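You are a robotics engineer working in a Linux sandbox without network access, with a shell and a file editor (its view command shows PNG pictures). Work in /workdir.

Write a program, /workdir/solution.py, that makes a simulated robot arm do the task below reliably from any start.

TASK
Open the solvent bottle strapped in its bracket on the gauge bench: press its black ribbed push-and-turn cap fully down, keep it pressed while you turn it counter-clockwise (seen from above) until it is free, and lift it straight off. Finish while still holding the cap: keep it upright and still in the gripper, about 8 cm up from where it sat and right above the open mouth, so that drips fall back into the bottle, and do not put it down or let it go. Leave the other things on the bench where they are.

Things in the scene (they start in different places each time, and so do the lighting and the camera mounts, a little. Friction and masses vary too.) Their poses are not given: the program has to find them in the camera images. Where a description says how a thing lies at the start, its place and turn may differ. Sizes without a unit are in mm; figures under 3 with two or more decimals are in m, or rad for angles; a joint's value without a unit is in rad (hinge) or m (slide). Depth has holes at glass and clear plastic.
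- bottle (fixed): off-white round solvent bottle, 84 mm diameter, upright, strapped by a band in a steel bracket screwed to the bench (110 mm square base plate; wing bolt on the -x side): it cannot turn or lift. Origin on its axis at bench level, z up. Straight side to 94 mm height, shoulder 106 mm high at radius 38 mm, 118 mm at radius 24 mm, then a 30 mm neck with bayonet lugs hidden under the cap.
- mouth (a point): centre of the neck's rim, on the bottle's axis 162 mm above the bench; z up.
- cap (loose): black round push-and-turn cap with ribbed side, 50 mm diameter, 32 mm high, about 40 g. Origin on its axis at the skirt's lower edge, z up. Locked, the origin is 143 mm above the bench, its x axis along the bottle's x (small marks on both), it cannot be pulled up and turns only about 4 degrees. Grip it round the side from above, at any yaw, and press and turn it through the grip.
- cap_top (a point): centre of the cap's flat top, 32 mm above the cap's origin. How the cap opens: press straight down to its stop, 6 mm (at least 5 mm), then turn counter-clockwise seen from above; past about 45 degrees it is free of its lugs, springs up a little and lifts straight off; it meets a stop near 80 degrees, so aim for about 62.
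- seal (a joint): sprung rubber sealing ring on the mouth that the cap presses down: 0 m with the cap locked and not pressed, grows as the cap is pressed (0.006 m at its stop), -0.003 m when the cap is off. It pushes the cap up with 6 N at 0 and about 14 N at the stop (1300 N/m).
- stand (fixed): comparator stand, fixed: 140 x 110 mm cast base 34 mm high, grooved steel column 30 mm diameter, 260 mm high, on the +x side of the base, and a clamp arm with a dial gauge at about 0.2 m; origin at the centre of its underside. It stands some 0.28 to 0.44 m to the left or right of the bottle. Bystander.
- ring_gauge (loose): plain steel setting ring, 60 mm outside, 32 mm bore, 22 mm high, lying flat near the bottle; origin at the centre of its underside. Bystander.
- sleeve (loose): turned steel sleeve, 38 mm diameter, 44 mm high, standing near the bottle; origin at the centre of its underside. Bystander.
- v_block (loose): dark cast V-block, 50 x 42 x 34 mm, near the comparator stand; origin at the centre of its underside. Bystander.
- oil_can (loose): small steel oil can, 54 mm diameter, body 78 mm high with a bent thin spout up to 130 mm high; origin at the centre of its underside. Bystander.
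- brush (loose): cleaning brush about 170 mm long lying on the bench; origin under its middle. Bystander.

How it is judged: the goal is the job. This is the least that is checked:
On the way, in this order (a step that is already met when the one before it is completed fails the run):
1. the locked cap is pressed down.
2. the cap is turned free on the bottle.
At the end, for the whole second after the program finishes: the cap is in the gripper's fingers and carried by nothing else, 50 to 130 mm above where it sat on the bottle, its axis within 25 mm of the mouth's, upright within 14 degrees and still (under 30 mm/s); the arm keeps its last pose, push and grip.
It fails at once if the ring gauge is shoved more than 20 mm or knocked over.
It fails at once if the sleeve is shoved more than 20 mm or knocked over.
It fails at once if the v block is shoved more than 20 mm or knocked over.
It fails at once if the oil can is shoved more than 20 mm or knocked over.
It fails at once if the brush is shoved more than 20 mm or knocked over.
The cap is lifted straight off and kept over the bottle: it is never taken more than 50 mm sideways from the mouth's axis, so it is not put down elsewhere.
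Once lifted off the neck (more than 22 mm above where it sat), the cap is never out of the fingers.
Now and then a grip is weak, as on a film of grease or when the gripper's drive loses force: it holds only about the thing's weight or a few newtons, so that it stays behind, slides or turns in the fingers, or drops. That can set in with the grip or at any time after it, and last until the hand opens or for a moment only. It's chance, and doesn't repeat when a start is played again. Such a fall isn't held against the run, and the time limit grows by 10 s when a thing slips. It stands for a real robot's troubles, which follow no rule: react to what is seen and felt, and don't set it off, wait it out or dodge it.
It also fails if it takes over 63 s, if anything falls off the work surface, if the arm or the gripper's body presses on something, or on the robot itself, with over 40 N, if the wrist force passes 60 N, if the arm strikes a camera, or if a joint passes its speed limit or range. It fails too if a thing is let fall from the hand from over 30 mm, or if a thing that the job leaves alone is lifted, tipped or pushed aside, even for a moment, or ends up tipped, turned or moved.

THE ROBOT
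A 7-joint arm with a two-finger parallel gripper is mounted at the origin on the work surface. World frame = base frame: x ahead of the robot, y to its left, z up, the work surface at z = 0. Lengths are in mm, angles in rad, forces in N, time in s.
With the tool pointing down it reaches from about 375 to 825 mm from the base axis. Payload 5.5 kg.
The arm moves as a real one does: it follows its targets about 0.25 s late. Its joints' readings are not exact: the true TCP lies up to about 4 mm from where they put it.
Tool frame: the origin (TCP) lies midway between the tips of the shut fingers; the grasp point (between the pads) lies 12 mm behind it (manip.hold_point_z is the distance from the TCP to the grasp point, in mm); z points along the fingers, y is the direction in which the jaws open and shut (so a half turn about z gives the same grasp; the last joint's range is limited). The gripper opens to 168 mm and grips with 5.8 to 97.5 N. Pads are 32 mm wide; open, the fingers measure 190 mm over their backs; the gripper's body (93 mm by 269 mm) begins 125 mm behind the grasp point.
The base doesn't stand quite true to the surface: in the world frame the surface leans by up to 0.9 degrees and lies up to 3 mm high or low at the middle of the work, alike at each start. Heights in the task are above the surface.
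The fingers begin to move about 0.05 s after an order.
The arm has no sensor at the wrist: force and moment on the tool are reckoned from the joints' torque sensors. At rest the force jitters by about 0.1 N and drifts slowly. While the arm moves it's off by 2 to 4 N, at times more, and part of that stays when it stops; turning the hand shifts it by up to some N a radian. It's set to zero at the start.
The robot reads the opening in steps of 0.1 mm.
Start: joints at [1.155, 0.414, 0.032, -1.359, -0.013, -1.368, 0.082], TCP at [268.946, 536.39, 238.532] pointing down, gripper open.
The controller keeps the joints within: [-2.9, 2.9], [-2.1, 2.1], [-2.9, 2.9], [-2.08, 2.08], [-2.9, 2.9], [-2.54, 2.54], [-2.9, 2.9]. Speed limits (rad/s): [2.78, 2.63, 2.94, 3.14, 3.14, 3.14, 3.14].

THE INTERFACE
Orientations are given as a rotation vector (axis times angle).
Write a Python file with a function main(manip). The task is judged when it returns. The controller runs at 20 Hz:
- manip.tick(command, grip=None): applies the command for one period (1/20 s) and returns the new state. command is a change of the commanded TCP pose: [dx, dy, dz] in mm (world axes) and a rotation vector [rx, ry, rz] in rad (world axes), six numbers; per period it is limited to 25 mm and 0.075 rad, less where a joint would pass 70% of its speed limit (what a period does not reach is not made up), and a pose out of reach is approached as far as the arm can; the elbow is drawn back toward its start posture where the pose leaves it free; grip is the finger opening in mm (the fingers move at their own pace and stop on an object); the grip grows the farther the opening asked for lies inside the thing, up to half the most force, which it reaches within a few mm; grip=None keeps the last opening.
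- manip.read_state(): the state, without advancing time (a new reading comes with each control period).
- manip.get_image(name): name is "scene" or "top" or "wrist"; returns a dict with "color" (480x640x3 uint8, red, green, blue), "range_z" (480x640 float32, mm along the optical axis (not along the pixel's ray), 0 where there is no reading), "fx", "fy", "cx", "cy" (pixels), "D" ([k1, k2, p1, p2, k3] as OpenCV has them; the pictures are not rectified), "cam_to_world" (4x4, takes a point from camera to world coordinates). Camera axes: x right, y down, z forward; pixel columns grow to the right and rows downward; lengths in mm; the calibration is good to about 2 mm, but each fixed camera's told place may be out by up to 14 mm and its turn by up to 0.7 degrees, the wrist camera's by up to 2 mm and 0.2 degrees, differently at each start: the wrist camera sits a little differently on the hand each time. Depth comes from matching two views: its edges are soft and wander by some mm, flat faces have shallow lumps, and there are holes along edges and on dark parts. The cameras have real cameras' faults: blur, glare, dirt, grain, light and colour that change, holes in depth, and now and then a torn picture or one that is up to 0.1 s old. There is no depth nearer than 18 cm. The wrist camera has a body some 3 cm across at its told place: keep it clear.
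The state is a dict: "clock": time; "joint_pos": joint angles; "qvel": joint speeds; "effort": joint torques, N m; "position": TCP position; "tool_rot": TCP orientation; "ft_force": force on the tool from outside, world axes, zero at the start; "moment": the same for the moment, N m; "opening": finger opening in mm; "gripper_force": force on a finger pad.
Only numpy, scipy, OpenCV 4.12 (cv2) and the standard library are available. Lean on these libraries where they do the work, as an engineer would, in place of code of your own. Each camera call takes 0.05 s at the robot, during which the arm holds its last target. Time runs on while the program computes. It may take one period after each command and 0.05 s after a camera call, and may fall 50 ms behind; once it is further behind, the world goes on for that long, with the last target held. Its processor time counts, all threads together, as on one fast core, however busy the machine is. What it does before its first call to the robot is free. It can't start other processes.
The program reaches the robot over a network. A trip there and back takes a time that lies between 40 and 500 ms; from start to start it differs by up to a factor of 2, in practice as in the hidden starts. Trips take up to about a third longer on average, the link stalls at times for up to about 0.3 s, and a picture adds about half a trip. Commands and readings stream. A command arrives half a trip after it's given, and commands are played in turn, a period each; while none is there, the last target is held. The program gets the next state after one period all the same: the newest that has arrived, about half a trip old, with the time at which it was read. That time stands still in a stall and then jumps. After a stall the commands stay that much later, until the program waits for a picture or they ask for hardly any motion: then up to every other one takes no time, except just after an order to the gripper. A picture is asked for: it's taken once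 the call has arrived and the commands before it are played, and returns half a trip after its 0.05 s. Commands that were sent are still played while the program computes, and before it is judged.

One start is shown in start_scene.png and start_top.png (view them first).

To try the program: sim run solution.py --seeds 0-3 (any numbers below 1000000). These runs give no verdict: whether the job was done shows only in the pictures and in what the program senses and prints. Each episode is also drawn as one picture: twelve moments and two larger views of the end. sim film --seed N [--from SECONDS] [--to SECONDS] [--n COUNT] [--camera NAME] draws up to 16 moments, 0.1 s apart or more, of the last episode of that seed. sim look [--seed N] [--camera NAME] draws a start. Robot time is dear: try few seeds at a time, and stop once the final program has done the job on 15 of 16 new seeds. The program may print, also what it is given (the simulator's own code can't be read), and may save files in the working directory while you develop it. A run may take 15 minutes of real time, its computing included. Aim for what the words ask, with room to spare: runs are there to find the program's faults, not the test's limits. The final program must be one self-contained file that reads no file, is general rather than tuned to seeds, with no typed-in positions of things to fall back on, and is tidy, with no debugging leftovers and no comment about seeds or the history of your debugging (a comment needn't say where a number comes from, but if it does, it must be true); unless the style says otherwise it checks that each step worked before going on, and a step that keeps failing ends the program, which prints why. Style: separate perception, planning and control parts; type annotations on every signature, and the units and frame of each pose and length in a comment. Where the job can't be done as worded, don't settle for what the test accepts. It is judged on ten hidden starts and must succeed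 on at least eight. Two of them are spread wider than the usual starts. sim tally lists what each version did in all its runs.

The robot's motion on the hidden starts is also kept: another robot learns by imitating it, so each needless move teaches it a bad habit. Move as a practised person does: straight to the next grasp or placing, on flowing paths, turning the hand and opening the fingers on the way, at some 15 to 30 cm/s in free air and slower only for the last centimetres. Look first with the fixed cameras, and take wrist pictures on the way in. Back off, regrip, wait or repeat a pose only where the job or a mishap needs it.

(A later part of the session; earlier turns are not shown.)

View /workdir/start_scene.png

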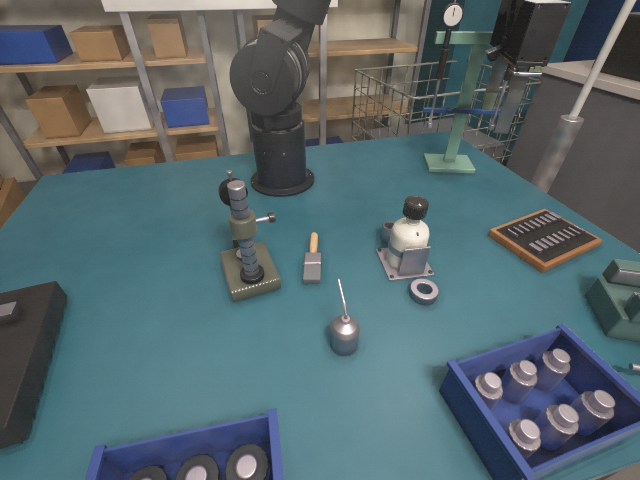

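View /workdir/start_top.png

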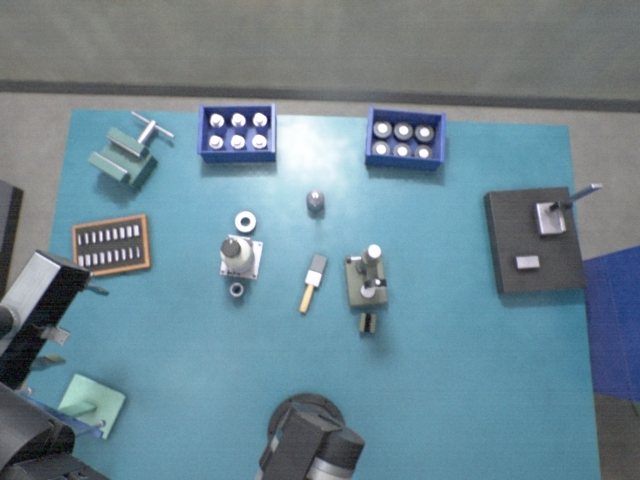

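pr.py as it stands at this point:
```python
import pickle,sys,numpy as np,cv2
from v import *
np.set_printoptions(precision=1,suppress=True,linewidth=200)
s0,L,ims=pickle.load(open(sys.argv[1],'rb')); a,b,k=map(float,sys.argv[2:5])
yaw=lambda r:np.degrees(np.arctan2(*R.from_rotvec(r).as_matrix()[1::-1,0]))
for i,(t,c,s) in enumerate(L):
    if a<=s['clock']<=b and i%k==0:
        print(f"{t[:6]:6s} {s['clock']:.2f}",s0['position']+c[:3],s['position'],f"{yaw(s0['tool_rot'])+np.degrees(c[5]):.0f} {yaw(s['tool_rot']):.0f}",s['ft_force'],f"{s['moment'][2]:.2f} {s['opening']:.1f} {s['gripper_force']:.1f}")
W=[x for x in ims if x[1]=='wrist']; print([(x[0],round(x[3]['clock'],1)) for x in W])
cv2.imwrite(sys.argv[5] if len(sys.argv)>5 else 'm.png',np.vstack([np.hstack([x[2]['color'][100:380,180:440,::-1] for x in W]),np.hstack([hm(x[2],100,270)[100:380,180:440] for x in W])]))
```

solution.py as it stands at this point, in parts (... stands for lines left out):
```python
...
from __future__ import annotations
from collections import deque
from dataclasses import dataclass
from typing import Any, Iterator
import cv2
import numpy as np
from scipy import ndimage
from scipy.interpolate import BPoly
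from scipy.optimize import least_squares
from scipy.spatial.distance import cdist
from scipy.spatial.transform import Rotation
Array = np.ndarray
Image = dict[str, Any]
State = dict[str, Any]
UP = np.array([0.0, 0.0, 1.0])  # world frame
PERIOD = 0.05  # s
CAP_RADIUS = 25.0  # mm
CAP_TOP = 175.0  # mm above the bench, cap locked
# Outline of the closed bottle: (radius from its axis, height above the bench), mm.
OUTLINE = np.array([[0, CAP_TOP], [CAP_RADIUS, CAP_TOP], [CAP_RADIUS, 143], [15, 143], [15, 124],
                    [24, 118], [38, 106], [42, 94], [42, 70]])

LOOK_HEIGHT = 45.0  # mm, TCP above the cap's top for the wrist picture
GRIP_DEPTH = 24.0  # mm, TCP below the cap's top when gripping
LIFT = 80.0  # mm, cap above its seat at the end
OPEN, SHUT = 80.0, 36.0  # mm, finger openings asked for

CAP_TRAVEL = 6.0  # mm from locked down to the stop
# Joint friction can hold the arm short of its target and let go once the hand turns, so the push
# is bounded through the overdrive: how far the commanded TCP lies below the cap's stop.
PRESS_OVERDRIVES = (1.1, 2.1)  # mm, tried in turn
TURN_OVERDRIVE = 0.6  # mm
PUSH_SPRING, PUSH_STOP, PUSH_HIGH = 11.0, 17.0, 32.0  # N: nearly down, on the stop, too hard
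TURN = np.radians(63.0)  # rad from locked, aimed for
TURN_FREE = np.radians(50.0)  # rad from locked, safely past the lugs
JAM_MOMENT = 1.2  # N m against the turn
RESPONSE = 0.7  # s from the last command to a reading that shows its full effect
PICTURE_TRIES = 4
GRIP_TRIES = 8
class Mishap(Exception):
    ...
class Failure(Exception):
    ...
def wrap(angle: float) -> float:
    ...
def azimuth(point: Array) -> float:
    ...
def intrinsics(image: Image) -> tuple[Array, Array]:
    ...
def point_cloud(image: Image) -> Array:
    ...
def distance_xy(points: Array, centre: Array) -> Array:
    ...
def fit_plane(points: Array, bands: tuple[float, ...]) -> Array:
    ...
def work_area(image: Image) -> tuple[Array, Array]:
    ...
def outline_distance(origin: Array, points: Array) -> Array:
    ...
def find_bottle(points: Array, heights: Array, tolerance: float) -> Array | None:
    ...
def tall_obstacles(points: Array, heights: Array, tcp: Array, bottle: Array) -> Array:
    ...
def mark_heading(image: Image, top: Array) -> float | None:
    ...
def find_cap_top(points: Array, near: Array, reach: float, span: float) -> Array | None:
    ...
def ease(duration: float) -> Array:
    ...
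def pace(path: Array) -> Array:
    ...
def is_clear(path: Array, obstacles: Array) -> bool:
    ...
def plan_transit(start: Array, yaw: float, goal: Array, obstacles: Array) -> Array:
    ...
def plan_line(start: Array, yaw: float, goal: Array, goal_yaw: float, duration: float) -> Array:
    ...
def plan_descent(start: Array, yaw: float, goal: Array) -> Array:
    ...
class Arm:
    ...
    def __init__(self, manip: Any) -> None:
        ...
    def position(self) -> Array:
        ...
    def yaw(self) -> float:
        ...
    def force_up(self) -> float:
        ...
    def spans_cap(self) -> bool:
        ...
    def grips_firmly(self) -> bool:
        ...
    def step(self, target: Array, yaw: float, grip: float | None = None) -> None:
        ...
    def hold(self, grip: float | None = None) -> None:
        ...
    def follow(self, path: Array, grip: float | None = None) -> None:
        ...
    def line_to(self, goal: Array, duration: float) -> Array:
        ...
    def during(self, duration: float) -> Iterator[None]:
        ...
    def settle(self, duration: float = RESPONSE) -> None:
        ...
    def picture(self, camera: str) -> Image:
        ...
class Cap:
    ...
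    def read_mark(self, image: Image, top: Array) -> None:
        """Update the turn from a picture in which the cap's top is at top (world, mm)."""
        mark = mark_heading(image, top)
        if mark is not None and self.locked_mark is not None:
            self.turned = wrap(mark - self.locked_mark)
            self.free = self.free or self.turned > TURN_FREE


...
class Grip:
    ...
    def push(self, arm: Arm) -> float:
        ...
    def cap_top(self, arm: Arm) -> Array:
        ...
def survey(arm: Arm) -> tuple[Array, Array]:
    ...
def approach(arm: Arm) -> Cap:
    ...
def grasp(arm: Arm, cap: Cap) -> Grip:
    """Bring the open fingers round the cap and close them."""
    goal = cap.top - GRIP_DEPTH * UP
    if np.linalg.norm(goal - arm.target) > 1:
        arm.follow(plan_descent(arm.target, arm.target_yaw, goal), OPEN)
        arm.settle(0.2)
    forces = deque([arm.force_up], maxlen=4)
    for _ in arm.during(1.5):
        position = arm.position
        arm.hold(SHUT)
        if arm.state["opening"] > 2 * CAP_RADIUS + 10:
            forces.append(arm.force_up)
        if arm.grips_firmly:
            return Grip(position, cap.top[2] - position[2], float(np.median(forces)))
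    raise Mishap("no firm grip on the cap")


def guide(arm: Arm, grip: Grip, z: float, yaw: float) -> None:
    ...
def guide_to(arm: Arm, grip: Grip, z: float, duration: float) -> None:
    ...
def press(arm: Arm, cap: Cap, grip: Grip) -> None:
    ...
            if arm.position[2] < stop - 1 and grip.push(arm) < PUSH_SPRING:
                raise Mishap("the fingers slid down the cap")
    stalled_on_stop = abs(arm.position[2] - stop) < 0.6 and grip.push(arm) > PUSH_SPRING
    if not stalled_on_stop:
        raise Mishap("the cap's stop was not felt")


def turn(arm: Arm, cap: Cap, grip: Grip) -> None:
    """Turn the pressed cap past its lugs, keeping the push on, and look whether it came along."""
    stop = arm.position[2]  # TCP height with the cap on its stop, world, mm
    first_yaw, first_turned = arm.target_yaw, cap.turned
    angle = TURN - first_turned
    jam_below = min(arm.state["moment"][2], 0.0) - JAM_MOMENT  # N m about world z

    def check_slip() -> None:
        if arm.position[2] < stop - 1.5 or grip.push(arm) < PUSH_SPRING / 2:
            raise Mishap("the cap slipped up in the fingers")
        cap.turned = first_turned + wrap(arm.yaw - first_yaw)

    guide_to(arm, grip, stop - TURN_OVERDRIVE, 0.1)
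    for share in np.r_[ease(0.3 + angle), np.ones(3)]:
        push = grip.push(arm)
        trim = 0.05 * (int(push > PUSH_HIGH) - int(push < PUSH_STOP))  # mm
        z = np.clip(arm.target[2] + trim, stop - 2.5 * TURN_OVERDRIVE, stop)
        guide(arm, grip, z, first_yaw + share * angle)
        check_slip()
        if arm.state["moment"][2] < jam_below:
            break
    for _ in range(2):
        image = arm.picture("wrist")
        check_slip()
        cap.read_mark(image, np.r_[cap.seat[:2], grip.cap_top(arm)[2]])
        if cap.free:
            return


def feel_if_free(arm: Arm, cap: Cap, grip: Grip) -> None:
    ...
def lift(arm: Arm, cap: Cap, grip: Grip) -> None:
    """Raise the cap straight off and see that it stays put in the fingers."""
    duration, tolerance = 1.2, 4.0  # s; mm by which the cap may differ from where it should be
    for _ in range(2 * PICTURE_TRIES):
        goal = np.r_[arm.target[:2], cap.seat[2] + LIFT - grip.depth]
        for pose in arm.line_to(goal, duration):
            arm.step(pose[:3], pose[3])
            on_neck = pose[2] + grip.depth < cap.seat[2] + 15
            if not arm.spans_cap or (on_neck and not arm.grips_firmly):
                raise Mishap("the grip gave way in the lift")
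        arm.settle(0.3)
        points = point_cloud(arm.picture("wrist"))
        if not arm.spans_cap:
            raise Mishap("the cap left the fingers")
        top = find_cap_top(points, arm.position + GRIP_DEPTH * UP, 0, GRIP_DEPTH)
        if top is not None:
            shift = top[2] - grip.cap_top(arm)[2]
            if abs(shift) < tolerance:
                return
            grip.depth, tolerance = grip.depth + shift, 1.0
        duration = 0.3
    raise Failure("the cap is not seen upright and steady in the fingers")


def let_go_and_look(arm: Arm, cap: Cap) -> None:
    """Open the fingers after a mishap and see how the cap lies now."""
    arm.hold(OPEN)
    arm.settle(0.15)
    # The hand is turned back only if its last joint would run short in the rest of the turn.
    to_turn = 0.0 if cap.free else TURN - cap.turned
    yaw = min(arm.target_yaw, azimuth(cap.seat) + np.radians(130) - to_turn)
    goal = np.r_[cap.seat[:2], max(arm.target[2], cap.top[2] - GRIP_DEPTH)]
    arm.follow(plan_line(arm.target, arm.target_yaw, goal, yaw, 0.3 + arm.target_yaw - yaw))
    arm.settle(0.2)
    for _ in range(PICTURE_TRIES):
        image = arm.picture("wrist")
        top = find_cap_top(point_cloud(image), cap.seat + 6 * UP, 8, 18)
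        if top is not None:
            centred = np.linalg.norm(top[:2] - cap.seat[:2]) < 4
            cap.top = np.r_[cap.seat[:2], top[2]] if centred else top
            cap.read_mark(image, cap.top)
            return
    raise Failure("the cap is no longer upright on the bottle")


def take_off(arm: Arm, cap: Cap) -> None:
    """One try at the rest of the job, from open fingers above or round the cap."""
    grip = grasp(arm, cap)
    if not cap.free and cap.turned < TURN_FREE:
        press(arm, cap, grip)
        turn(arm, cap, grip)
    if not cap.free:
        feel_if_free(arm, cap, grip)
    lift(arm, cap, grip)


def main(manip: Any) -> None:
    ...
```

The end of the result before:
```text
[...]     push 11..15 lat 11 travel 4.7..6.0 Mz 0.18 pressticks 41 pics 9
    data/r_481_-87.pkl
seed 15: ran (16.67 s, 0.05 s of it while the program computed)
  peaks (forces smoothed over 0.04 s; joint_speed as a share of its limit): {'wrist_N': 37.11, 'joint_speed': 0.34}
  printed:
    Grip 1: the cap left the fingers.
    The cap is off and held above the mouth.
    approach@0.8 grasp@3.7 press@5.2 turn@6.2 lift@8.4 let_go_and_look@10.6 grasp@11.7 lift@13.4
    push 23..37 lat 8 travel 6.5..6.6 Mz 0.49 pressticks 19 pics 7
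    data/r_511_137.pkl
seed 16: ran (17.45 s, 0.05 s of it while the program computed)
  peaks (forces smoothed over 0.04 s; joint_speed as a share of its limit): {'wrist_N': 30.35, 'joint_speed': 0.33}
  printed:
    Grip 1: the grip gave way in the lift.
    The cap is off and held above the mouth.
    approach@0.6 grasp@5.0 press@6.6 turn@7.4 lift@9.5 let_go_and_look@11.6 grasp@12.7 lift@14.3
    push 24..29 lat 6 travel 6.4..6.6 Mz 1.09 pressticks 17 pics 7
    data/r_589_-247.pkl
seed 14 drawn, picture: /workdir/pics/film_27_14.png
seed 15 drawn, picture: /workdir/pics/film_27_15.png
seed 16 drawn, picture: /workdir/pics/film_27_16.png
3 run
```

```bash
cd /workdir; python3 pr.py data/r_569_-178.pkl 6 13.2 2 a.png; python3 pr.py data/r_481_-87.pkl 8 16 2 b.png;  python3 pr.py data/r_542_106.pkl 9.4 14.2 2 c.png
```

View /workdir/b.png

```text
grasp  6.02 [ 568.3 -185.9  151.9] [ 568.4 -185.6  154.2] -18 -18 [4.2 3.9 1.9] -0.75 79.2 0.0
grasp  6.12 [ 568.3 -185.9  151.9] [ 568.4 -185.7  152.8] -18 -18 [4.  4.4 1.7] -0.82 63.1 0.0
grasp  6.22 [ 568.3 -185.9  151.9] [ 568.3 -185.7  151.7] -18 -18 [4.3 5.6 8.4] -0.85 49.6 48.8
press  6.33 [ 568.3 -185.8  151.2] [ 568.3 -185.7  151.1] -18 -18 [4.2 5.2 9.2] -0.82 49.6 48.8
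press  6.42 [ 568.3 -185.8  149.5] [ 568.3 -185.7  150.9] -18 -18 [4.2 5.3 9.5] -0.81 49.6 48.8
press  6.52 [ 568.3 -185.8  147.5] [ 568.3 -185.7  151. ] -18 -18 [4.1 5.2 9.2] -0.82 49.6 48.8
press  6.60 [ 568.3 -185.7  145.8] [ 568.3 -185.6  150.8] -18 -18 [4.  4.  3.5] -0.78 49.8 27.3
let_go 6.72 [ 568.3 -185.7  145.3] [ 568.2 -185.6  149.7] -18 -18 [4.4 3.8 1.8] -0.74 50.3 5.9
let_go 6.78 [ 568.3 -185.7  145.3] [ 568.1 -185.6  149.1] -18 -18 [3.5 3.5 1.9] -0.64 50.3 5.8
let_go 6.78 [ 568.3 -185.7  145.3] [ 568.1 -185.6  149.1] -18 -18 [3.5 3.5 1.9] -0.64 50.3 5.8
let_go 7.02 [ 568.3 -185.7  145.8] [ 568.2 -185.4  146.7] -18 -18 [4.8 3.3 2.2] -0.66 67.2 0.0
let_go 7.11 [ 568.3 -185.8  148.6] [ 568.3 -185.4  146.2] -18 -18 [5.6 3.4 2. ] -0.72 78.1 0.0
let_go 7.21 [ 568.3 -185.9  151.4] [ 568.4 -185.5  146. ] -18 -18 [5.5 3.  1.8] -0.69 79.7 0.0
let_go 7.30 [ 568.3 -185.9  151.9] [ 568.4 -185.5  145.9] -18 -18 [5.5 3.3 2. ] -0.70 80.0 0.0
let_go 7.42 [ 568.3 -185.9  151.9] [ 568.5 -185.5  146. ] -18 -18 [5.1 3.2 1.4] -0.69 80.0 0.0
grasp  7.93 [ 568.3 -185.9  151.9] [ 568.2 -185.6  151.7] -18 -18 [ 4.1  3.9 -0.4] -0.71 80.0 0.0
grasp  8.03 [ 568.3 -185.9  151.9] [ 568.3 -185.6  152. ] -18 -18 [ 4.   3.9 -0.6] -0.72 80.0 0.0
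grasp  8.12 [ 568.3 -185.9  151.9] [ 568.3 -185.7  152.1] -18 -18 [ 3.7  3.5 -0.4] -0.69 77.5 0.0
grasp  8.23 [ 568.3 -185.9  151.9] [ 568.4 -185.7  152.2] -18 -18 [ 3.9  3.7 -0.5] -0.70 58.1 0.0
grasp  8.32 [ 568.3 -185.9  151.9] [ 568.5 -185.7  152.4] -18 -18 [ 3.1  3.6 -7.4] -0.74 49.6 48.7
press  8.42 [ 568.3 -185.8  151.2] [ 568.5 -185.7  152.4] -18 -18 [  1.7   3.5 -10.2] -0.71 49.6 48.7
press  8.53 [ 568.4 -185.8  149.5] [ 568.5 -185.6  152.4] -18 -18 [ -0.8   3.7 -18.4] -0.71 49.6 48.7
press  8.63 [ 568.4 -185.8  147.4] [ 568.5 -185.6  152.4] -18 -18 [ -0.9   4.  -16.9] -0.70 49.6 48.7
press  8.73 [ 568.4 -185.7  145.6] [ 568.5 -185.6  152.4] -18 -18 [  1.3   3.6 -13.1] -0.68 49.6 48.7
press  8.82 [ 568.4 -185.7  144.9] [ 568.4 -185.6  152.3] -18 -18 [ 5.9  2.6 -3.4] -0.69 49.6 48.7
press  8.93 [ 568.5 -185.7  144.9] [ 568.5 -185.7  151.6] -18 -18 [1.6 4.6 6.7] -0.71 49.6 48.8
press  9.03 [ 568.5 -185.7  144.9] [ 568.5 -185.7  150.3] -18 -18 [2.6 4.6 8.6] -0.76 49.6 48.8
press  9.12 [ 568.5 -185.7  144.9] [ 568.5 -185.7  149.5] -18 -18 [ 1.3  4.9 10.4] -0.77 49.6 48.8
press  9.23 [ 568.5 -185.7  144.9] [ 568.5 -185.7  148.7] -18 -18 [ 0.5  4.3 10.3] -0.65 49.6 48.8
press  9.33 [ 568.5 -185.7  144.9] [ 568.5 -185.7  148.2] -18 -18 [ 0.4  4.1 11. ] -0.59 49.6 48.8
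press  9.43 [ 568.5 -185.7  144.9] [ 568.5 -185.7  147.9] -18 -18 [ 0.4  4.2 11.4] -0.61 49.6 48.8
press  9.50 [ 568.5 -185.7  144.9] [ 568.5 -185.7  147.7] -18 -18 [ 0.5  4.1 12. ] -0.62 49.6 48.8
press  9.63 [ 568.5 -185.7  144.6] [ 568.5 -185.7  147.4] -18 -18 [ 1.   4.3 12.8] -0.64 49.6 48.8
press  9.73 [ 568.5 -185.7  143.9] [ 568.5 -185.7  147.2] -18 -18 [ 1.2  4.2 13.3] -0.62 49.6 48.8
press  9.83 [ 568.5 -185.7  143.9] [ 568.5 -185.7  147.3] -18 -18 [ 1.3  4.  12.9] -0.62 49.6 48.8
press  9.93 [ 568.5 -185.7  143.9] [ 568.5 -185.7  147.2] -18 -18 [ 1.2  4.1 13.6] -0.63 49.6 48.8
press  10.03 [ 568.5 -185.7  143.9] [ 568.5 -185.7  147. ] -18 -18 [ 0.8  4.  13.9] -0.59 49.6 48.8
press  10.12 [ 568.5 -185.7  143.9] [ 568.5 -185.7  146.7] -18 -18 [ 0.9  4.4 14.3] -0.62 49.6 48.8
press  10.23 [ 568.5 -185.7  143.9] [ 568.5 -185.7  146.5] -18 -18 [ 0.8  4.6 14.5] -0.65 49.6 48.8
press  10.33 [ 568.5 -185.7  143.9] [ 568.5 -185.7  146.4] -18 -18 [ 0.4  4.8 14.1] -0.68 49.6 48.8
press  10.43 [ 568.5 -185.7  143.9] [ 568.5 -185.7  146.4] -18 -18 [ 0.5  4.6 14.3] -0.65 49.6 48.8
turn   10.51 [ 568.5 -185.7  144.8] [ 568.5 -185.7  146.4] -18 -18 [ 0.3  4.7 14.4] -0.66 49.6 48.8
turn   10.64 [ 568.5 -185.7  145.8] [ 568.5 -185.7  146.4] -17 -18 [ 0.5  4.7 14.4] -0.66 49.6 48.8
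turn   10.72 [ 568.5 -185.7  145.7] [ 568.5 -185.7  146.4] -16 -18 [ 0.5  4.7 14.4] -0.67 49.6 48.8
turn   10.83 [ 568.5 -185.7  145.6] [ 568.5 -185.7  146.5] -13 -18 [-2.4  5.7 13.1] -0.71 49.6 48.8
turn   10.88 [ 568.5 -185.7  145.5] [ 568.6 -185.7  146.7] -8 -18 [-2.7  6.3 12.5] -0.75 49.6 48.8
turn   11.03 [ 568.6 -185.7  145.4] [ 569.1 -185.8  147.4] -3 -17 [-1.9  6.4 11.9] -0.82 49.6 48.8
turn   11.12 [ 568.8 -185.7  145.3] [ 569.4 -185.8  147.7] 3 -16 [-0.1  5.3 11.1] -0.79 49.6 48.8
turn   11.23 [ 569.  -185.8  145.2] [ 569.7 -185.7  147.8] 10 -13 [ 2.4  5.7 10.6] -0.79 49.6 48.8
turn   11.33 [ 569.2 -185.7  145.1] [ 569.7 -185.6  147.9] 17 -9 [ 4.   4.5 11.2] -0.58 49.6 48.8
turn   11.43 [ 569.3 -185.7  145. ] [ 569.6 -185.5  147.9] 23 -5 [ 3.9  4.2 11.6] -0.53 49.6 48.7
turn   11.53 [ 569.4 -185.6  144.9] [ 569.6 -185.3  147.7] 29 0 [ 3.   5.6 11.3] -0.55 49.6 48.7
turn   11.62 [ 569.4 -185.5  144.9] [ 569.6 -185.2  147.6] 35 6 [ 1.8  5.6 11.7] -0.41 49.6 48.7
turn   11.73 [ 569.5 -185.4  144.9] [ 569.5 -185.   147.4] 40 13 [ 0.6  7.1 11.1] -0.50 49.6 48.7
turn   11.83 [ 569.5 -185.3  144.9] [ 569.5 -184.9  147.3] 44 19 [-0.2  5.8 11.7] -0.21 49.6 48.7
turn   11.93 [ 569.5 -185.2  144.9] [ 569.4 -184.9  147.2] 46 25 [-0.2  6.6 12. ] -0.28 49.6 48.7
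turn   12.03 [ 569.5 -185.1  144.9] [ 569.4 -184.9  147.2] 47 31 [-0.8  5.8 11.1] -0.14 49.6 48.7
turn   12.13 [ 569.4 -185.   144.9] [ 569.3 -184.9  147.2] 47 36 [-2.4  4.9 12.4] -0.14 49.6 48.7
lift   12.57 [ 569.4 -185.   145.3] [ 569.3 -184.9  147.3] 47 46 [-3.2  3.9 11.5] -0.13 49.6 48.8
lift   12.64 [ 569.4 -185.   148.6] [ 569.3 -184.9  147.3] 47 47 [-2.2  3.2 11.4] 0.04 49.6 48.8
lift   12.77 [ 569.4 -185.   154.7] [ 569.3 -185.   147.3] 47 47 [-1.1  8.6 11.6] -0.08 49.6 48.8
lift   12.87 [ 569.4 -185.   162.8] [ 569.2 -185.   147.3] 47 47 [ 3.  7. 12.] -0.01 49.6 48.8
lift   12.97 [ 569.4 -185.   172.5] [ 569.3 -185.   147.7] 47 47 [-3.3  8.1 11.2] -0.13 49.6 48.8
lift   13.06 [ 569.4 -185.   183. ] [ 569.3 -185.   149.3] 47 47 [-1.   7.2  8.3] -0.07 49.6 48.8
lift   13.16 [ 569.4 -185.   193.9] [ 569.2 -185.2  154. ] 47 47 [-0.1  5.5  0.4] 0.10 49.6 48.7
[('approach', 4.7), ('let_go_and_look', 7.9), ('turn', 12.5), ('lift', 14.3), ('let_go_and_look', 15.3), ('lift', 18.8)]
grasp  8.20 [485.9 -95.6 152.5] [485.9 -95.3 152.6] -10 -10 [ 0.3  2.1 -1.1] -0.04 80.0 0.0
grasp  8.32 [485.9 -95.6 152.5] [486.  -95.3 152.8] -10 -10 [-0.5  1.9 -1. ] 0.02 80.0 0.0
grasp  8.42 [485.9 -95.6 152.5] [486.  -95.3 152.9] -10 -10 [-0.7  1.7 -0.7] 0.05 80.0 0.0
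grasp  8.49 [485.9 -95.6 152.5] [486.  -95.3 152.9] -10 -10 [-0.9  1.9 -0.5] 0.06 72.6 0.0
grasp  8.62 [485.9 -95.6 152.5] [486.2 -95.3 153. ] -10 -10 [-1.8  1.1 -2.1] 0.06 49.6 49.0
press  8.72 [486.  -95.5 151.8] [486.2 -95.3 153.1] -10 -10 [-2.8  0.9 -8.7] 0.06 49.5 48.7
press  8.81 [486.1 -95.5 150.1] [486.2 -95.3 153.1] -10 -10 [ -4.6   0.9 -13.4] 0.08 49.5 48.7
press  8.92 [486.1 -95.4 148.2] [486.2 -95.3 153.2] -10 -10 [ -6.9   0.8 -20.1] 0.09 49.5 48.7
press  9.01 [486.1 -95.4 146.5] [486.2 -95.3 153.1] -10 -10 [ -6.5   1.1 -16. ] 0.09 49.5 48.7
press  9.10 [486.2 -95.4 145.8] [486.2 -95.3 153.1] -10 -10 [-5.7  1.5 -7.1] 0.06 49.5 48.7
press  9.22 [486.2 -95.4 145.8] [486.2 -95.3 152.7] -10 -10 [-4.   1.2  5.4] 0.04 49.5 48.8
press  9.30 [486.2 -95.4 145.8] [486.2 -95.3 151.7] -10 -10 [-4.5  0.6  7.5] 0.13 49.5 48.8
press  9.40 [486.2 -95.3 145.8] [486.2 -95.3 150.7] -10 -10 [-4.8  0.5  8.2] 0.09 49.5 48.8
press  9.51 [486.2 -95.3 145.8] [486.2 -95.3 150. ] -10 -10 [-5.1  0.5 10.2] 0.08 49.5 48.8
press  9.62 [486.2 -95.3 145.8] [486.2 -95.3 149.5] -10 -10 [-5.7  0.6 11. ] 0.09 49.5 48.8
press  9.69 [486.2 -95.3 145.8] [486.2 -95.3 149.2] -10 -10 [-6.   0.7 11.4] 0.12 49.5 48.8
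press  9.82 [486.2 -95.3 145.8] [486.2 -95.3 148.9] -10 -10 [-5.9  0.8 11.4] 0.12 49.5 48.8
press  9.91 [486.2 -95.3 145.1] [486.2 -95.3 148.7] -10 -10 [-6.   0.8 11.2] 0.13 49.5 48.8
press  10.00 [486.2 -95.3 144.8] [486.2 -95.3 148.5] -10 -10 [-5.9  1.5 11.9] 0.13 49.5 48.8
press  10.10 [486.2 -95.3 144.8] [486.2 -95.3 148.4] -10 -10 [-5.1  1.3 12.1] 0.08 49.5 48.8
press  10.22 [486.2 -95.3 144.8] [486.2 -95.3 148.1] -10 -10 [-5.4  0.8 12.6] 0.10 49.5 48.8
press  10.27 [486.2 -95.3 144.8] [486.2 -95.3 148. ] -10 -10 [-5.2  0.9 13.1] 0.06 49.5 48.8
press  10.42 [486.2 -95.3 144.8] [486.2 -95.3 147.5] -10 -10 [-5.4  0.2 13.1] 0.10 49.5 48.8
press  10.52 [486.2 -95.3 144.8] [486.2 -95.3 147.3] -10 -10 [-5.3  0.4 13.5] 0.10 49.5 48.8
press  10.62 [486.2 -95.3 144.8] [486.2 -95.3 147.1] -10 -10 [-5.1  0.5 13.8] 0.09 49.5 48.8
turn   10.71 [486.2 -95.3 145.6] [486.2 -95.3 146.9] -10 -10 [-5.2  0.5 13.8] 0.09 49.5 48.8
turn   10.79 [486.2 -95.3 146.3] [486.2 -95.3 147. ] -10 -10 [-5.4  0.9 13.6] 0.11 49.5 48.8
turn   10.92 [486.2 -95.3 146.2] [486.2 -95.3 147. ] -8 -10 [-5.2  0.9 13.6] 0.09 49.5 48.8
turn   11.00 [486.2 -95.3 146.1] [486.2 -95.3 147. ] -5 -10 [-5.3  0.8 13.4] 0.08 49.5 48.8
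turn   11.12 [486.2 -95.3 146. ] [486.2 -95.4 147.2] -0 -10 [-9.6  1.7 12.7] 0.11 49.5 48.8
turn   11.21 [486.2 -95.3 145.9] [486.3 -95.4 147.4] 5 -10 [-11.7   2.6  11.9] 0.08 49.5 48.8
turn   11.31 [486.2 -95.4 145.8] [486.6 -95.4 147.8] 12 -9 [-7.6  1.6 11.5] -0.01 49.5 48.8
turn   11.42 [486.4 -95.4 145.7] [487.  -95.4 148. ] 18 -7 [-4.1  1.7 10.6] -0.09 49.5 48.8
turn   11.52 [486.6 -95.4 145.6] [487.3 -95.3 148.2] 25 -3 [-2.8  1.5 11.5] -0.01 49.5 48.8
turn   11.59 [486.8 -95.3 145.5] [487.3 -95.2 148.3] 32 0 [-0.4  2.1 11.2] -0.14 49.5 48.7
turn   11.72 [486.9 -95.3 145.5] [487.3 -95.2 148.2] 38 7 [-1.1  1.  10.9] -0.06 49.5 48.7
turn   11.81 [487.  -95.3 145.5] [487.3 -95.1 148.1] 43 12 [-1.5  1.2 11.5] -0.02 49.5 48.7
turn   11.92 [487.1 -95.2 145.5] [487.3 -95.1 148. ] 47 19 [-2.2  1.8 10.5] -0.06 49.5 48.7
turn   12.00 [487.1 -95.2 145.5] [487.2 -95.  147.9] 50 24 [-2.7  1.7 11.7] -0.08 49.5 48.7
turn   12.12 [487.2 -95.1 145.5] [487.1 -95.  147.7] 51 32 [-3.3  2.7 12.6] -0.18 49.5 48.7
turn   12.21 [487.1 -95.1 145.5] [487.  -95.  147.7] 51 37 [-4.7  1.9 11.7] -0.07 49.5 48.7
lift   12.72 [487.1 -95.1 145.9] [486.9 -95.  147.6] 51 50 [-5.9  1.4 12.1] -0.17 49.5 48.8
lift   12.82 [487.1 -95.1 149.3] [486.9 -95.  147.6] 51 50 [-6.2  1.9 12.7] -0.20 49.5 48.8
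lift   12.90 [487.1 -95.1 155.3] [486.9 -95.  147.6] 51 50 [-6.3  2.1 12.7] -0.23 49.5 48.8
lift   13.02 [487.1 -95.1 163.5] [486.9 -95.  147.6] 51 50 [-6.5  2.2 12.4] -0.21 49.5 48.8
lift   13.08 [487.1 -95.1 173.2] [486.9 -95.  147.6] 51 50 [-6.5  2.4 12.1] -0.25 49.5 48.8
lift   13.22 [487.1 -95.1 183.7] [486.9 -95.2 148.3] 51 50 [-3.4  7.8  9.6] -0.18 49.5 48.8
lift   13.32 [487.1 -95.1 194.7] [486.9 -95.4 152.2] 51 51 [-3.4  4.7  4.2] -0.02 49.5 48.8
lift   13.41 [487.1 -95.1 205.2] [487.1 -95.9 158. ] 51 51 [-1.2  0.7 -3.2] -0.03 49.5 48.7
lift   13.52 [487.1 -95.1 214.9] [487.2 -96.  167.1] 51 50 [-0.5  0.1 -2.5] -0.02 49.5 48.7
lift   13.62 [487.1 -95.1 223.1] [487.5 -95.8 176.8] 51 50 [-0.3  0.1 -2.4] 0.00 49.5 48.7
lift   13.72 [487.1 -95.1 229.2] [487.7 -95.3 187.1] 51 51 [-0.  -0.4 -2.3] 0.02 49.5 48.7
lift   13.80 [487.1 -95.1 232.5] [487.8 -95.  195.8] 51 51 [-1.2  1.  -2.7] -0.06 49.5 48.7
lift   13.91 [487.1 -95.1 232.9] [487.9 -94.9 206.6] 51 51 [ 0.2  0.2 -1.8] -0.02 49.5 48.7
lift   14.00 [487.1 -95.1 232.9] [487.8 -94.9 214.8] 51 51 [ 0.6  0.5 -2. ] -0.07 49.5 48.7
lift   14.12 [487.1 -95.1 232.9] [487.8 -94.9 223.4] 51 51 [-0.1  1.  -2. ] -0.09 49.5 48.7
lift   14.62 [487.1 -95.1 232.9] [487.2 -94.8 233.1] 51 51 [ 0.3  0.4 -2.6] -0.06 53.0 0.0
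lift   14.71 [487.1 -95.1 232.9] [487.2 -94.8 233.3] 51 51 [ 0.1  0.1 -2. ] -0.02 53.0 0.0
lift   14.80 [487.1 -95.1 232.9] [487.2 -94.8 233.4] 51 51 [ 0.2  0.1 -2.5] -0.01 53.0 0.0
lift   14.88 [487.1 -95.1 232.9] [487.2 -94.8 233.4] 51 51 [ 0.3  0.  -2.2] -0.03 49.5 0.0
lift   15.02 [487.1 -95.1 232.9] [487.3 -94.8 233.6] 51 51 [-0.  -0.1 -2. ] -0.00 37.0 0.0
lift   15.09 [487.1 -95.1 232.9] [487.3 -94.9 233.7] 51 51 [ 0.2 -0.3 -1.7] 0.02 36.2 0.0
let_go 15.61 [487.1 -95.1 232.9] [487.5 -94.8 234.5] 51 51 [-0.2  0.  -1.4] 0.02 36.0 0.0
let_go 15.72 [487.1 -95.1 232.9] [487.4 -94.8 234. ] 51 51 [-0.2 -0.5 -1.4] 0.04 36.0 0.0
let_go 15.82 [487.  -95.1 232.9] [487.3 -94.8 233.6] 51 51 [-0.6  0.  -0.6] 0.03 36.0 0.0
let_go 15.89 [486.5 -95.3 232.9] [487.3 -94.8 233.5] 51 51 [-0.8  0.4 -0.7] -0.00 42.0 0.0
[('approach', 4.5), ('let_go_and_look', 8.2), ('turn', 12.7), ('lift', 14.6), ('lift', 15.6), ('let_go_and_look', 16.9), ('lift', 20.6)]
grasp  9.61 [555.5 110.5 150.8] [555.9 110.7 151.7] 72 72 [ 0.  -0.3 -0.8] -0.01 80.0 0.0
grasp  9.76 [555.5 110.5 149.4] [555.9 110.8 152. ] 72 72 [ 0.1  0.2 -0. ] -0.01 80.0 0.0
grasp  9.85 [555.5 110.5 147.7] [555.9 110.8 152.1] 72 72 [-0.   0.3  0.2] 0.00 80.0 0.0
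grasp  9.96 [555.5 110.5 146.9] [555.9 110.7 152.2] 72 72 [-0.4  0.2  0.2] 0.02 80.0 0.0
grasp  10.06 [555.5 110.5 146.9] [555.9 110.7 152.2] 72 72 [-0.5  0.4  0.1] 0.04 80.0 0.0
grasp  10.13 [555.5 110.5 146.9] [555.7 110.7 152.3] 72 72 [-0.1  0.3  0.5] 0.01 80.0 0.0
grasp  10.26 [555.5 110.5 146.9] [555.1 110.4 151.5] 72 72 [0.7 0.1 1.7] -0.03 80.0 0.0
grasp  10.35 [555.5 110.5 146.9] [554.7 110.3 150.2] 72 72 [1.3 0.4 0.7] -0.09 80.0 0.0
grasp  10.46 [555.5 110.5 146.9] [555.4 110.6 148.9] 72 72 [0.5 0.  0.6] -0.02 80.0 0.0
grasp  10.56 [555.5 110.5 146.9] [555.5 110.7 148.2] 72 72 [ 0.7 -0.3  0.6] -0.03 80.0 0.0
grasp  10.64 [555.5 110.5 146.9] [555.5 110.7 147.9] 72 72 [ 0.4 -0.5  0.7] -0.03 69.6 0.0
grasp  10.76 [555.5 110.5 146.9] [555.5 110.6 147.6] 72 72 [ 0.4 -1.1  4. ] -0.03 49.8 48.8
press  10.86 [555.5 110.5 146.7] [555.5 110.6 147.5] 72 72 [ 3.6 -0.2  9. ] -0.04 49.6 48.8
press  10.97 [555.5 110.5 146.2] [555.5 110.6 147.5] 72 72 [ 3.6 -0.4  7.9] -0.04 49.6 48.8
press  11.04 [555.5 110.5 145.5] [555.5 110.6 147.5] 72 72 [ 3.3 -0.6  8.6] -0.05 49.6 48.8
press  11.17 [555.5 110.6 145. ] [555.5 110.6 147.5] 72 72 [ 2.6 -0.6  9.1] -0.04 49.6 48.8
press  11.26 [555.5 110.6 144.8] [555.5 110.6 147.5] 72 72 [ 2.8 -0.7  9.9] -0.04 49.6 48.8
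press  11.36 [555.5 110.6 144.8] [555.5 110.6 147.4] 72 72 [ 3.4 -0.2 11.5] -0.06 49.6 48.8
press  11.40 [555.5 110.6 144.8] [555.5 110.6 147.3] 72 72 [ 2.5 -0.8 11.2] -0.05 49.6 48.7
press  11.53 [555.5 110.6 144.8] [555.5 110.6 146.8] 72 72 [ 2.6 -0.8 12.3] -0.07 49.6 48.8
press  11.66 [555.5 110.6 144.8] [555.5 110.6 146.1] 72 72 [ 2.6 -0.2 12.8] -0.06 49.6 48.8
press  11.76 [555.5 110.6 144.8] [555.5 110.6 145.8] 72 72 [ 2.4 -0.4 13.7] -0.04 49.6 48.8
press  11.86 [555.5 110.6 144.8] [555.5 110.6 145.7] 72 72 [ 1.9 -0.4 14. ] -0.04 49.6 48.8
press  11.96 [555.5 110.6 144.8] [555.5 110.6 145.7] 72 72 [ 2.2 -0.6 14.1] -0.05 49.6 48.7
press  12.05 [555.5 110.6 144. ] [555.5 110.6 145.7] 72 72 [ 2.3 -0.3 14. ] -0.05 49.6 48.8
press  12.16 [555.5 110.6 143.8] [555.5 110.6 145.6] 72 72 [ 2.2 -0.6 14.4] -0.05 49.6 48.7
press  12.26 [555.5 110.6 143.8] [555.5 110.6 145.6] 72 72 [ 1.9 -0.8 14.2] -0.06 49.6 48.8
press  12.34 [555.5 110.6 143.8] [555.5 110.6 145.6] 72 72 [ 1.8 -0.7 14.2] -0.06 49.6 48.8
press  12.47 [555.5 110.6 143.8] [555.5 110.6 145.5] 72 72 [ 2.1 -0.6 14.5] -0.06 49.6 48.7
press  12.57 [555.5 110.6 143.8] [555.6 110.5 145.3] 72 72 [ 0.5  0.1 21. ] -0.04 49.6 48.8
turn   12.66 [555.5 110.6 144.7] [555.6 110.5 145.3] 72 72 [ 0.1  0.2 21.2] -0.04 49.6 48.8
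turn   12.70 [555.6 110.5 144.7] [555.6 110.5 145.3] 73 72 [ 0.3 -0.1 21.5] -0.05 49.6 48.8
turn   12.84 [555.6 110.5 144.7] [555.6 110.5 145.2] 76 72 [ 0.   0.  22.3] -0.05 49.6 48.8
turn   12.94 [555.6 110.5 144.7] [555.6 110.5 145.2] 81 72 [-0.2  0.2 22.6] -0.04 49.6 48.7
turn   13.05 [555.6 110.5 144.7] [555.6 110.5 145.3] 86 72 [-0.7 -0.1 21.2] -0.04 49.6 48.8
turn   13.11 [555.6 110.5 144.7] [555.6 110.5 145.3] 90 72 [-1.2  0.1 19.4] -0.05 49.6 48.8
turn   13.27 [555.6 110.5 144.7] [555.6 110.5 145.3] 94 73 [-0.7 -0.6 18.1] -0.13 49.6 48.7
turn   13.37 [555.6 110.5 144.7] [555.7 110.7 145.3] 97 75 [-3.4 -4.6 21.1] -0.13 49.6 48.8
turn   13.46 [555.7 110.6 144.7] [556.3 110.8 145.1] 97 78 [-12.2  -7.6  32.6] -0.18 49.6 48.7
turn   13.55 [555.9 110.6 144.7] [556.7 110.8 145. ] 97 82 [-13.5  -8.1  37.2] -0.21 49.6 48.7
lift   14.19 [555.9 110.6 146.4] [556.8 111.  145.1] 97 96 [-3.7 -5.4 27.7] -0.26 49.6 48.8
[('approach', 4.1), ('let_go_and_look', 9.6), ('turn', 14.1), ('lift', 16.3)]
```

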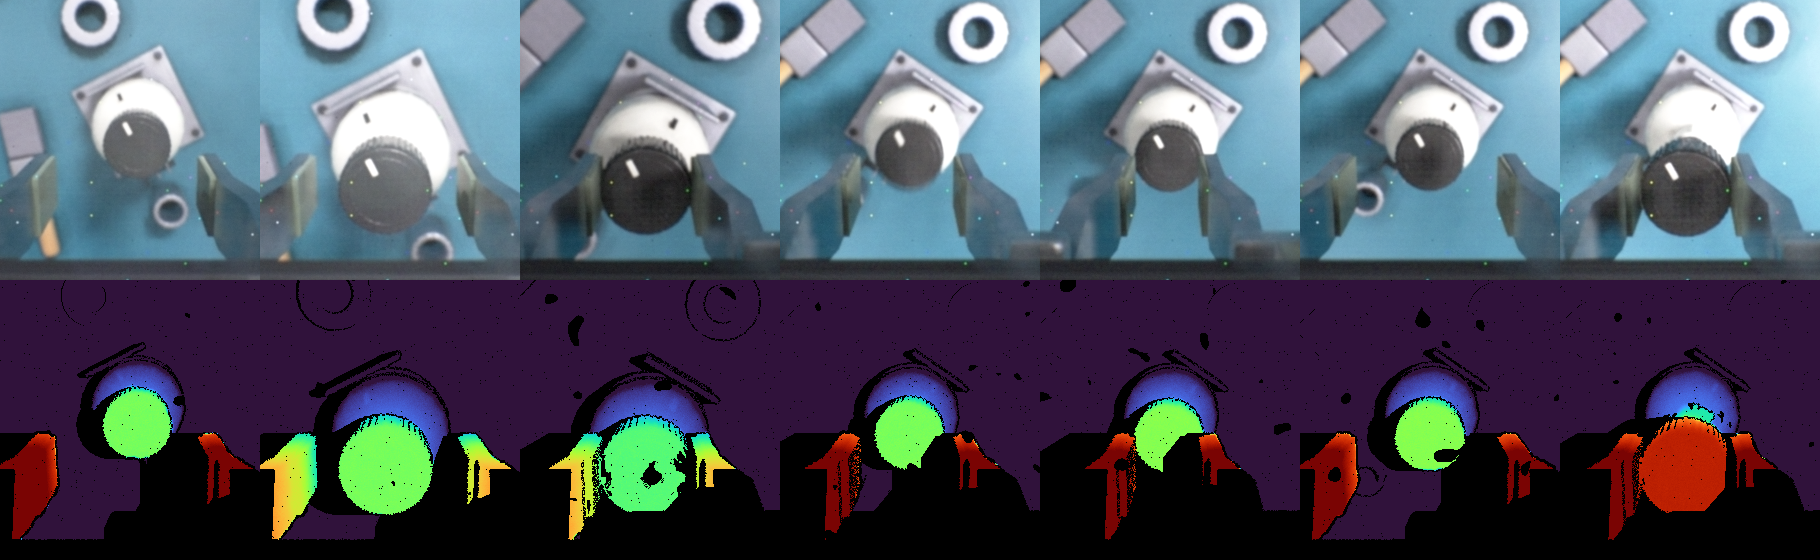

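```bash
cd /workdir; cat > k.py <<'E'
import pickle,glob,itertools,numpy as np
np.set_printoptions(precision=2,suppress=True,linewidth=220)
for f in sorted(glob.glob('data/r_*')):
    s0,L,ims=pickle.load(open(f,'rb'))
    for t,v in itertools.groupby(L,lambda x:x[0]):
        v=list(v)
        if t!='turn': continue
        q=np.array([x[2]['joint_pos'] for x in v]); e=np.array([x[2]['position'][2]-x[1][2]-s0['position'][2] for x in v]); F=np.array([x[2]['ft_force'][2] for x in v])
        X=F-16*np.r_[np.full(8,e[0]),e[:-8]] 
        print(f[7:-4].ljust(9),f"t={v[0][2]['clock']:.0f}",'q0',q[0][[0,1,2,6]],'dq',((q[-1]-q[0])*1000).round()[[0,1,2,3,6]],'F',F[::5].round(),'e',e[::5].round(1))
E
python3 k.py
```

```text
462_-129  t=7 q0 [-0.    0.31 -0.21  0.04] dq [-139.  -45.  172.  -42. -946.] F [32. 37. 38. 34. 29. 28. 30.] e [1.3 1.  0.8 0.6 0.7 0.7 0.6]
481_-87   t=11 q0 [-0.01  0.31 -0.13  0.04] dq [-106.  -33.  131.  -31. -828.] F [14. 14. 12. 11. 11. 10. 12.] e [1.3 0.8 1.5 2.4 2.7 2.5 2.2]
484_-30   t=7 q0 [ 0.18  0.31 -0.19  0.02] dq [-133.  -43.  166.  -41. -890.] F [27. 29. 27. 26. 24. 24. 27.] e [0.7 0.5 0.6 0.6 0.6 0.6 0.5]
497_-264  t=8 q0 [-0.32  0.45 -0.12  0.03] dq [-133.  -46.  185.  -50. -789.] F [31. 34. 32. 30. 27. 24. 24.] e [0.8 0.5 0.3 0.3 0.4 0.4 0.3]
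509_104   t=7 q0 [ 0.38  0.36 -0.13  0.03] dq [ -86.  -28.  111.  -29. -513.] F [26. 29. 36. 26. 21. 18.] e [1.2 0.5 0.3 0.3 0.4 0.4]
509_104   t=13 q0 [ 0.31  0.33 -0.04 -1.03] dq [  -4.    1.    5.    2. -136.] F [20. 21. 17. 22.] e [1.1 0.6 0.7 0.9]
511_137   t=6 q0 [ 0.45  0.38 -0.13  0.04] dq [-110.  -36.  143.  -37. -676.] F [35. 38. 39. 34. 33. 28. 27.] e [ 0.5  0.2 -0.  -0.1 -0.1 -0.1 -0.1]
516_-236  t=8 q0 [-0.27  0.46 -0.12  0.03] dq [-134.  -47.  187.  -51. -795.] F [24. 27. 28. 28. 25. 25. 26.] e [0.5 0.5 0.5 0.4 0.5 0.4 0.4]
521_121   t=7 q0 [ 0.41  0.39 -0.13  0.04] dq [-127.  -41.  167.  -43. -829.] F [32. 35. 32. 29. 24. 22. 23.] e [0.7 0.2 0.1 0.2 0.2 0.3 0.2]
529_268   t=6 q0 [ 0.6   0.48 -0.06  0.07] dq [-122.  -38.  173.  -45. -822.] F [27. 43. 38. 31. 27. 25. 25.] e [ 0.8  0.1 -0.1 -0.2 -0.1 -0.1 -0.1]
532_193   t=11 q0 [ 0.45  0.43 -0.04  0.06] dq [-119.  -36.  159.  -42. -931.] F [23. 21. 23. 21. 19. 18. 18.] e [-0.  -0.  -0.  -0.   0.1  0.3  0.4]
542_106   t=7 q0 [ 0.34  0.44 -0.1   0.04] dq [ -84.  -29.  117.  -32. -469.] F [29. 31. 31. 32. 29. 27.] e [0.6 0.6 0.5 0.5 0.5 0.5]
542_106   t=13 q0 [ 0.26  0.41  0.01 -0.98] dq [  -9.   -0.   13.   -0. -165.] F [21. 22. 20. 21.] e [1.1 0.6 0.6 0.6]
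569_-178  t=11 q0 [-0.22  0.48 -0.03  0.05] dq [-122.  -38.  174.  -46. -902.] F [14. 14. 12. 11. 11. 12. 11.] e [1.6 0.8 2.  2.8 2.8 2.5 2.3]
580_-232  t=8 q0 [-0.27  0.56 -0.06  0.05] dq [-126.  -44.  192.  -55. -789.] F [30. 32. 29. 28. 26. 27. 29.] e [0.7 0.4 0.4 0.4 0.4 0.4 0.3]
586_224   t=6 q0 [ 0.45  0.56 -0.02  0.06] dq [-115.  -38.  174.  -49. -765.] F [29. 35. 34. 32. 27. 24. 23.] e [ 0.7  0.2  0.  -0.   0.   0.   0. ]
589_-247  t=7 q0 [-0.3   0.58 -0.05  0.06] dq [-123.  -43.  191.  -55. -790.] F [25. 29. 30. 28. 28. 26. 27.] e [0.7 0.6 0.5 0.6 0.5 0.5 0.5]
```

```bash
cd /workdir; cat > q.py <<'E'
import pickle,glob,numpy as np
from solution import *
np.set_printoptions(precision=1,suppress=True,linewidth=220)
for f in sorted(glob.glob('data/r_*')):
    s0,L,ims=pickle.load(open(f,'rb'))
    W=[x for x in ims if x[1]=='wrist']; o=find_bottle(*work_area(W[0][2]),3.)
    out=[]
    for x in W:
        p,h=work_area(x[2]); k=distance_xy(p,o)<120; out.append(np.median((p[:,2]-h)[k])-o[2])
    c=[find_bottle(*work_area(x[2]),6.) for x in ims[:2]]
    top=find_cap_top(point_cloud(W[-1][2]),W[-1][3]['position']+24*UP,0,24)
    print(f[7:-4].ljust(9),o,np.array(out),'coarse',[None if a is None else (a-o)[:2] for a in c],'mark',mark_heading(W[0][2],o+175*UP) is not None,'end',None if top is None else top-o-175*UP)
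E
python3 q.py
```

```text
462_-129  [ 464.6 -124.4    3.4] [ 0.3 -0. ] coarse [array([-2.9, -0.8]), array([ -2.3, -12.1])] mark True end [ 0.7  2.1 79.1]
481_-87   [485.9 -95.6   1.5] [-0.3 -0.3 -0.5 -0.6 -0.6 -0.5 -0.5] coarse [array([-6.1,  2.5]), array([-2.8, 11.1])] mark True end [-0.7  0.8 79.1]
484_-30   [485.3 -33.9   2.1] [ 0.1 -0.2 -0.2] coarse [array([-14.2,   1.8]), array([13. ,  3.7])] mark True end [ 0.4  2.8 79.5]
497_-264  [ 502.5 -266.4    1.1] [-0.8 -0.7 -1.1] coarse [array([-10. ,   3.7]), array([-1.8, -4.7])] mark True end [ 0.6  1.4 79.7]
509_104   [509.  101.6  -0. ] [-0.1 -0.2 -0.2 -0.1] coarse [array([2.1, 4.6]), array([-1.2, -1.9])] mark True end [-2.4 -0.1 79.4]
511_137   [512.8 139.5   2.3] [-0.  -0.2 -0.2 -0.2 -0.2] coarse [array([-4.8, -5.6]), array([ 3.1, -0.2])] mark True end [-2.3  0.2 79.6]
516_-236  [ 519.7 -241.4    2.4] [-0.4 -0.5 -0.6 -0.6] coarse [array([-4.3, -0.3]), array([-3.3,  4.9])] mark True end [-0.2  2.2 78.8]
521_121   [522.7 125.6   2.7] [ 0.2 -0.1 -0. ] coarse [array([ 2.4, -3.1]), array([-3.1, -6.6])] mark True end [ 0.3  2.5 78.9]
529_268   [523.8 275.7   1.5] [0.5 0.1 0.4] coarse [array([10.4, -5. ]), array([ 3.3, -9.9])] mark True end [-0.9  1.8 79.3]
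532_193   [530.  189.2  -0.7] [-0.8 -0.9] coarse [array([-5.1,  4.9]), array([12. ,  1.9])] mark True end [ 0.4  1.3 84.3]
542_106   [555.5 110.5   0. ] [ 0.1 -0.2 -0.1 -0.1] coarse [array([-9.1, -9.1]), array([-15.2,  -3.1])] mark True end [ 0.5  1.7 79.8]
569_-178  [ 568.3 -185.9    0.9] [-0.7 -0.4 -0.6 -1.  -0.9 -0.9] coarse [array([-9.1,  1.8]), array([9.8, 7.6])] mark True end [ 1.1  1.1 80.1]
580_-232  [ 583.9 -232.     0.5] [-0.  -0.3 -0.3] coarse [array([-1.4, -4.5]), array([-7.5, -2.6])] mark True end [ 1.1  3.1 79.5]
586_224   [593.8 227.6  -1.2] [ 0.1 -0.1  0.1] coarse [array([-7.2, -4.3]), array([-4.2, -3.6])] mark True end [-0.1  2.4 79.1]
589_-247  [ 594.  -246.     3.1] [ 0.3 -0.2  0.1  0.1  0.1] coarse [array([-0.7,  4.7]), array([-10.9, -13.7])] mark True end [-0.1  1.4 78.9]
```

```bash
cd /workdir; python3 - <<'E'
s=open('solution.py').read()
def rep(a,b):
    global s
    assert s.count(a)==1,a
    s=s.replace(a,b)
rep('''GRIP_DEPTH = 24.0  # mm, TCP below the cap's top when gripping
''','''GRIP_DEPTH = 24.0  # mm, TCP below the cap's top when gripping
# After moving up, the arm keeps pulling upward under load, so a new grip comes from above too.
REGRIP_RISE = 14.0  # mm above the gripping height
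''')
rep('''TURN_OVERDRIVE = 0.6  # mm
''','''TURN_OVERDRIVE, MOST_OVERDRIVE = 0.6, 3.2  # mm: as the turn begins; if the cap rises in it
''')
rep('''        if mark is not None and self.locked_mark is not None:
            self.turned = wrap(mark - self.locked_mark)
            self.free = self.free or self.turned > TURN_FREE
''','''        if self.free or mark is None or self.locked_mark is None:
            return
        turned = wrap(mark - self.locked_mark)
        if np.radians(-10) < turned < np.radians(90):
            self.turned, self.free = turned, turned > TURN_FREE
''')
rep('''    goal = cap.top - GRIP_DEPTH * UP
    if np.linalg.norm(goal - arm.target) > 1:
        arm.follow(plan_descent(arm.target, arm.target_yaw, goal), OPEN)
        arm.settle(0.2)
''','''    arm.follow(plan_descent(arm.target, arm.target_yaw, cap.top - GRIP_DEPTH * UP), OPEN)
    arm.settle(0.2)
''')
rep('''        push = grip.push(arm)
        trim = 0.05 * (int(push > PUSH_HIGH) - int(push < PUSH_STOP))  # mm
        z = np.clip(arm.target[2] + trim, stop - 2.5 * TURN_OVERDRIVE, stop)
''','''        trim = push_trim(grip.push(arm), arm.position[2] - stop)
        z = np.clip(arm.target[2] + trim, stop - MOST_OVERDRIVE, stop)
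''')
rep('''def turn(arm''','''def push_trim(push: float, rise: float) -> float:
    """Change of the commanded height (mm per period) that keeps the cap on its stop, given the
    push on it (N) and how far it has risen off the stop (mm)."""
    if push > PUSH_HIGH:
        return 0.05
    if push > PUSH_STOP:
        return 0.0
    return -0.2 if rise > 0.25 else -0.04


def turn(arm''')
a=s.index('    goal = np.r_[cap.seat[:2], max(arm.target[2], cap.top'); b=s.index('def take_off')
s=s[:a]+'''    goal = np.r_[cap.seat[:2], max(arm.target[2], cap.seat[2] - GRIP_DEPTH + REGRIP_RISE)]
    arm.follow(plan_line(arm.target, arm.target_yaw, goal, yaw, 0.4 + arm.target_yaw - yaw))
    arm.settle(0.2)
    for _ in range(PICTURE_TRIES):
        image = arm.picture("wrist")
        points, heights = work_area(image)
        top = find_cap_top(points, cap.seat + 6 * UP, 8, 22)
        if top is not None:
            bench = np.median((points[:, 2] - heights)[distance_xy(points, top) < CAP_RADIUS])
            cap.seat = np.r_[cap.seat[:2], bench + CAP_TOP]
            centred = np.linalg.norm(top[:2] - cap.seat[:2]) < 4
            cap.top = np.r_[cap.seat[:2], top[2]] if centred else top
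            cap.read_mark(image, cap.top)
            return
    raise Failure("the cap is no longer upright on the bottle")


'''+s[b:]
rep("duration, tolerance = 1.2, 4.0","duration, tolerance = 1.2, 2.5")
rep('''        if not arm.spans_cap:
            raise Mishap("the cap left the fingers")
''','''        if not arm.spans_cap:
            raise Mishap("the cap left the fingers")
''')
open('solution.py','w').write(s)
E
python3 mk.py press,8,4,53; sim run dev.py --seeds 13-14; python3 mk.py turn,12,4,53; sim run dev.py --seeds 17-18;  python3 mk.py turn,24,2,53; sim run dev.py --seeds 19-19
```

```text
seed 13: ran (16.01 s, 0.06 s of it while the program computed)
  peaks (forces smoothed over 0.04 s; joint_speed as a share of its limit): {'wrist_N': 53.76, 'joint_speed': 0.34}
  printed:
    Grip 1: the grip gave way.
    The cap is off and held above the mouth.
    approach@0.6 grasp@4.7 press@6.3 let_go_and_look@7.0 grasp@8.2 press@9.4 turn@10.6 lift@12.7
    push 27..50 lat 22 travel 6.4..6.8 Mz 1.12 pressticks 25 pics 6
    data/r_569_-178.pkl
seed 14: ran (18.3 s, 0.07 s of it while the program computed)
  peaks (forces smoothed over 0.04 s; joint_speed as a share of its limit): {'wrist_N': 50.62, 'joint_speed': 0.35}
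  printed:
    Grip 1: the grip gave way.
    The cap is off and held above the mouth.
    approach@0.8 grasp@4.5 press@6.1 let_go_and_look@6.8 grasp@8.1 press@9.3 turn@10.7 lift@12.7
    push 20..49 lat 18 travel 6.3..6.8 Mz 0.37 pressticks 29 pics 8
    data/r_481_-87.pkl
seed 13 drawn, picture: /workdir/pics/film_29_13.png
seed 14 drawn, picture: /workdir/pics/film_29_14.png
2 run
seed 17: ran (18.87 s, 0.06 s of it while the program computed)
  peaks (forces smoothed over 0.04 s; joint_speed as a share of its limit): {'wrist_N': 51.49, 'joint_speed': 0.34}
  printed:
    Grip 1: the grip gave way.
    Grip 2: the grip gave way.
    The cap is off and held above the mouth.
    approach@0.7 grasp@3.7 press@5.2 let_go_and_look@5.5 grasp@6.6 press@7.9 turn@9.5 let_go_and_look@10.4 grasp@11.6 press@12.9 turn@13.8 lift@15.6
    push -2..48 lat 20 travel 6.3..6.8 Mz 0.03 pressticks 32 pics 7
    push 19..46 lat 20 travel 2.4..2.9 Mz 0.41 pressticks 19 pics 7
    data/r_583_109.pkl
seed 18: ran (17.42 s)
  peaks (forces smoothed over 0.04 s; joint_speed as a share of its limit): {'wrist_N': 43.22, 'joint_speed': 0.33}
  printed:
    Grip 1: the grip gave way.
    The cap is off and held above the mouth.
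    approach@0.7 grasp@5.1 press@6.7 turn@7.6 let_go_and_look@8.5 grasp@9.8 press@11.0 turn@12.4 lift@14.2
    push -0..26 lat 6 travel 6.6..6.9 Mz 0.99 pressticks 19 pics 6
    push 19..44 lat 13 travel 2.3..2.7 Mz 0.55 pressticks 28 pics 6
    data/r_526_-191.pkl
seed 17 drawn, picture: /workdir/pics/film_31_17.png
seed 18 drawn, picture: /workdir/pics/film_31_18.png
2 run
seed 19: ran (14.72 s, 0.05 s of it while the program computed)
  peaks (forces smoothed over 0.04 s; joint_speed as a share of its limit): {'wrist_N': 34.52, 'joint_speed': 0.34}
  printed:
    Grip 1: the grip gave way.
    The cap is off and held above the mouth.
    approach@0.8 grasp@4.7 press@6.3 turn@7.2 let_go_and_look@8.8 grasp@10.0 lift@11.3
    push 0..34 lat 7 travel 6.3..6.6 Mz 0.25 pressticks 19 pics 5
    data/r_522_-66.pkl
seed 19 drawn, picture: /workdir/pics/film_32_19.png
1 run
```

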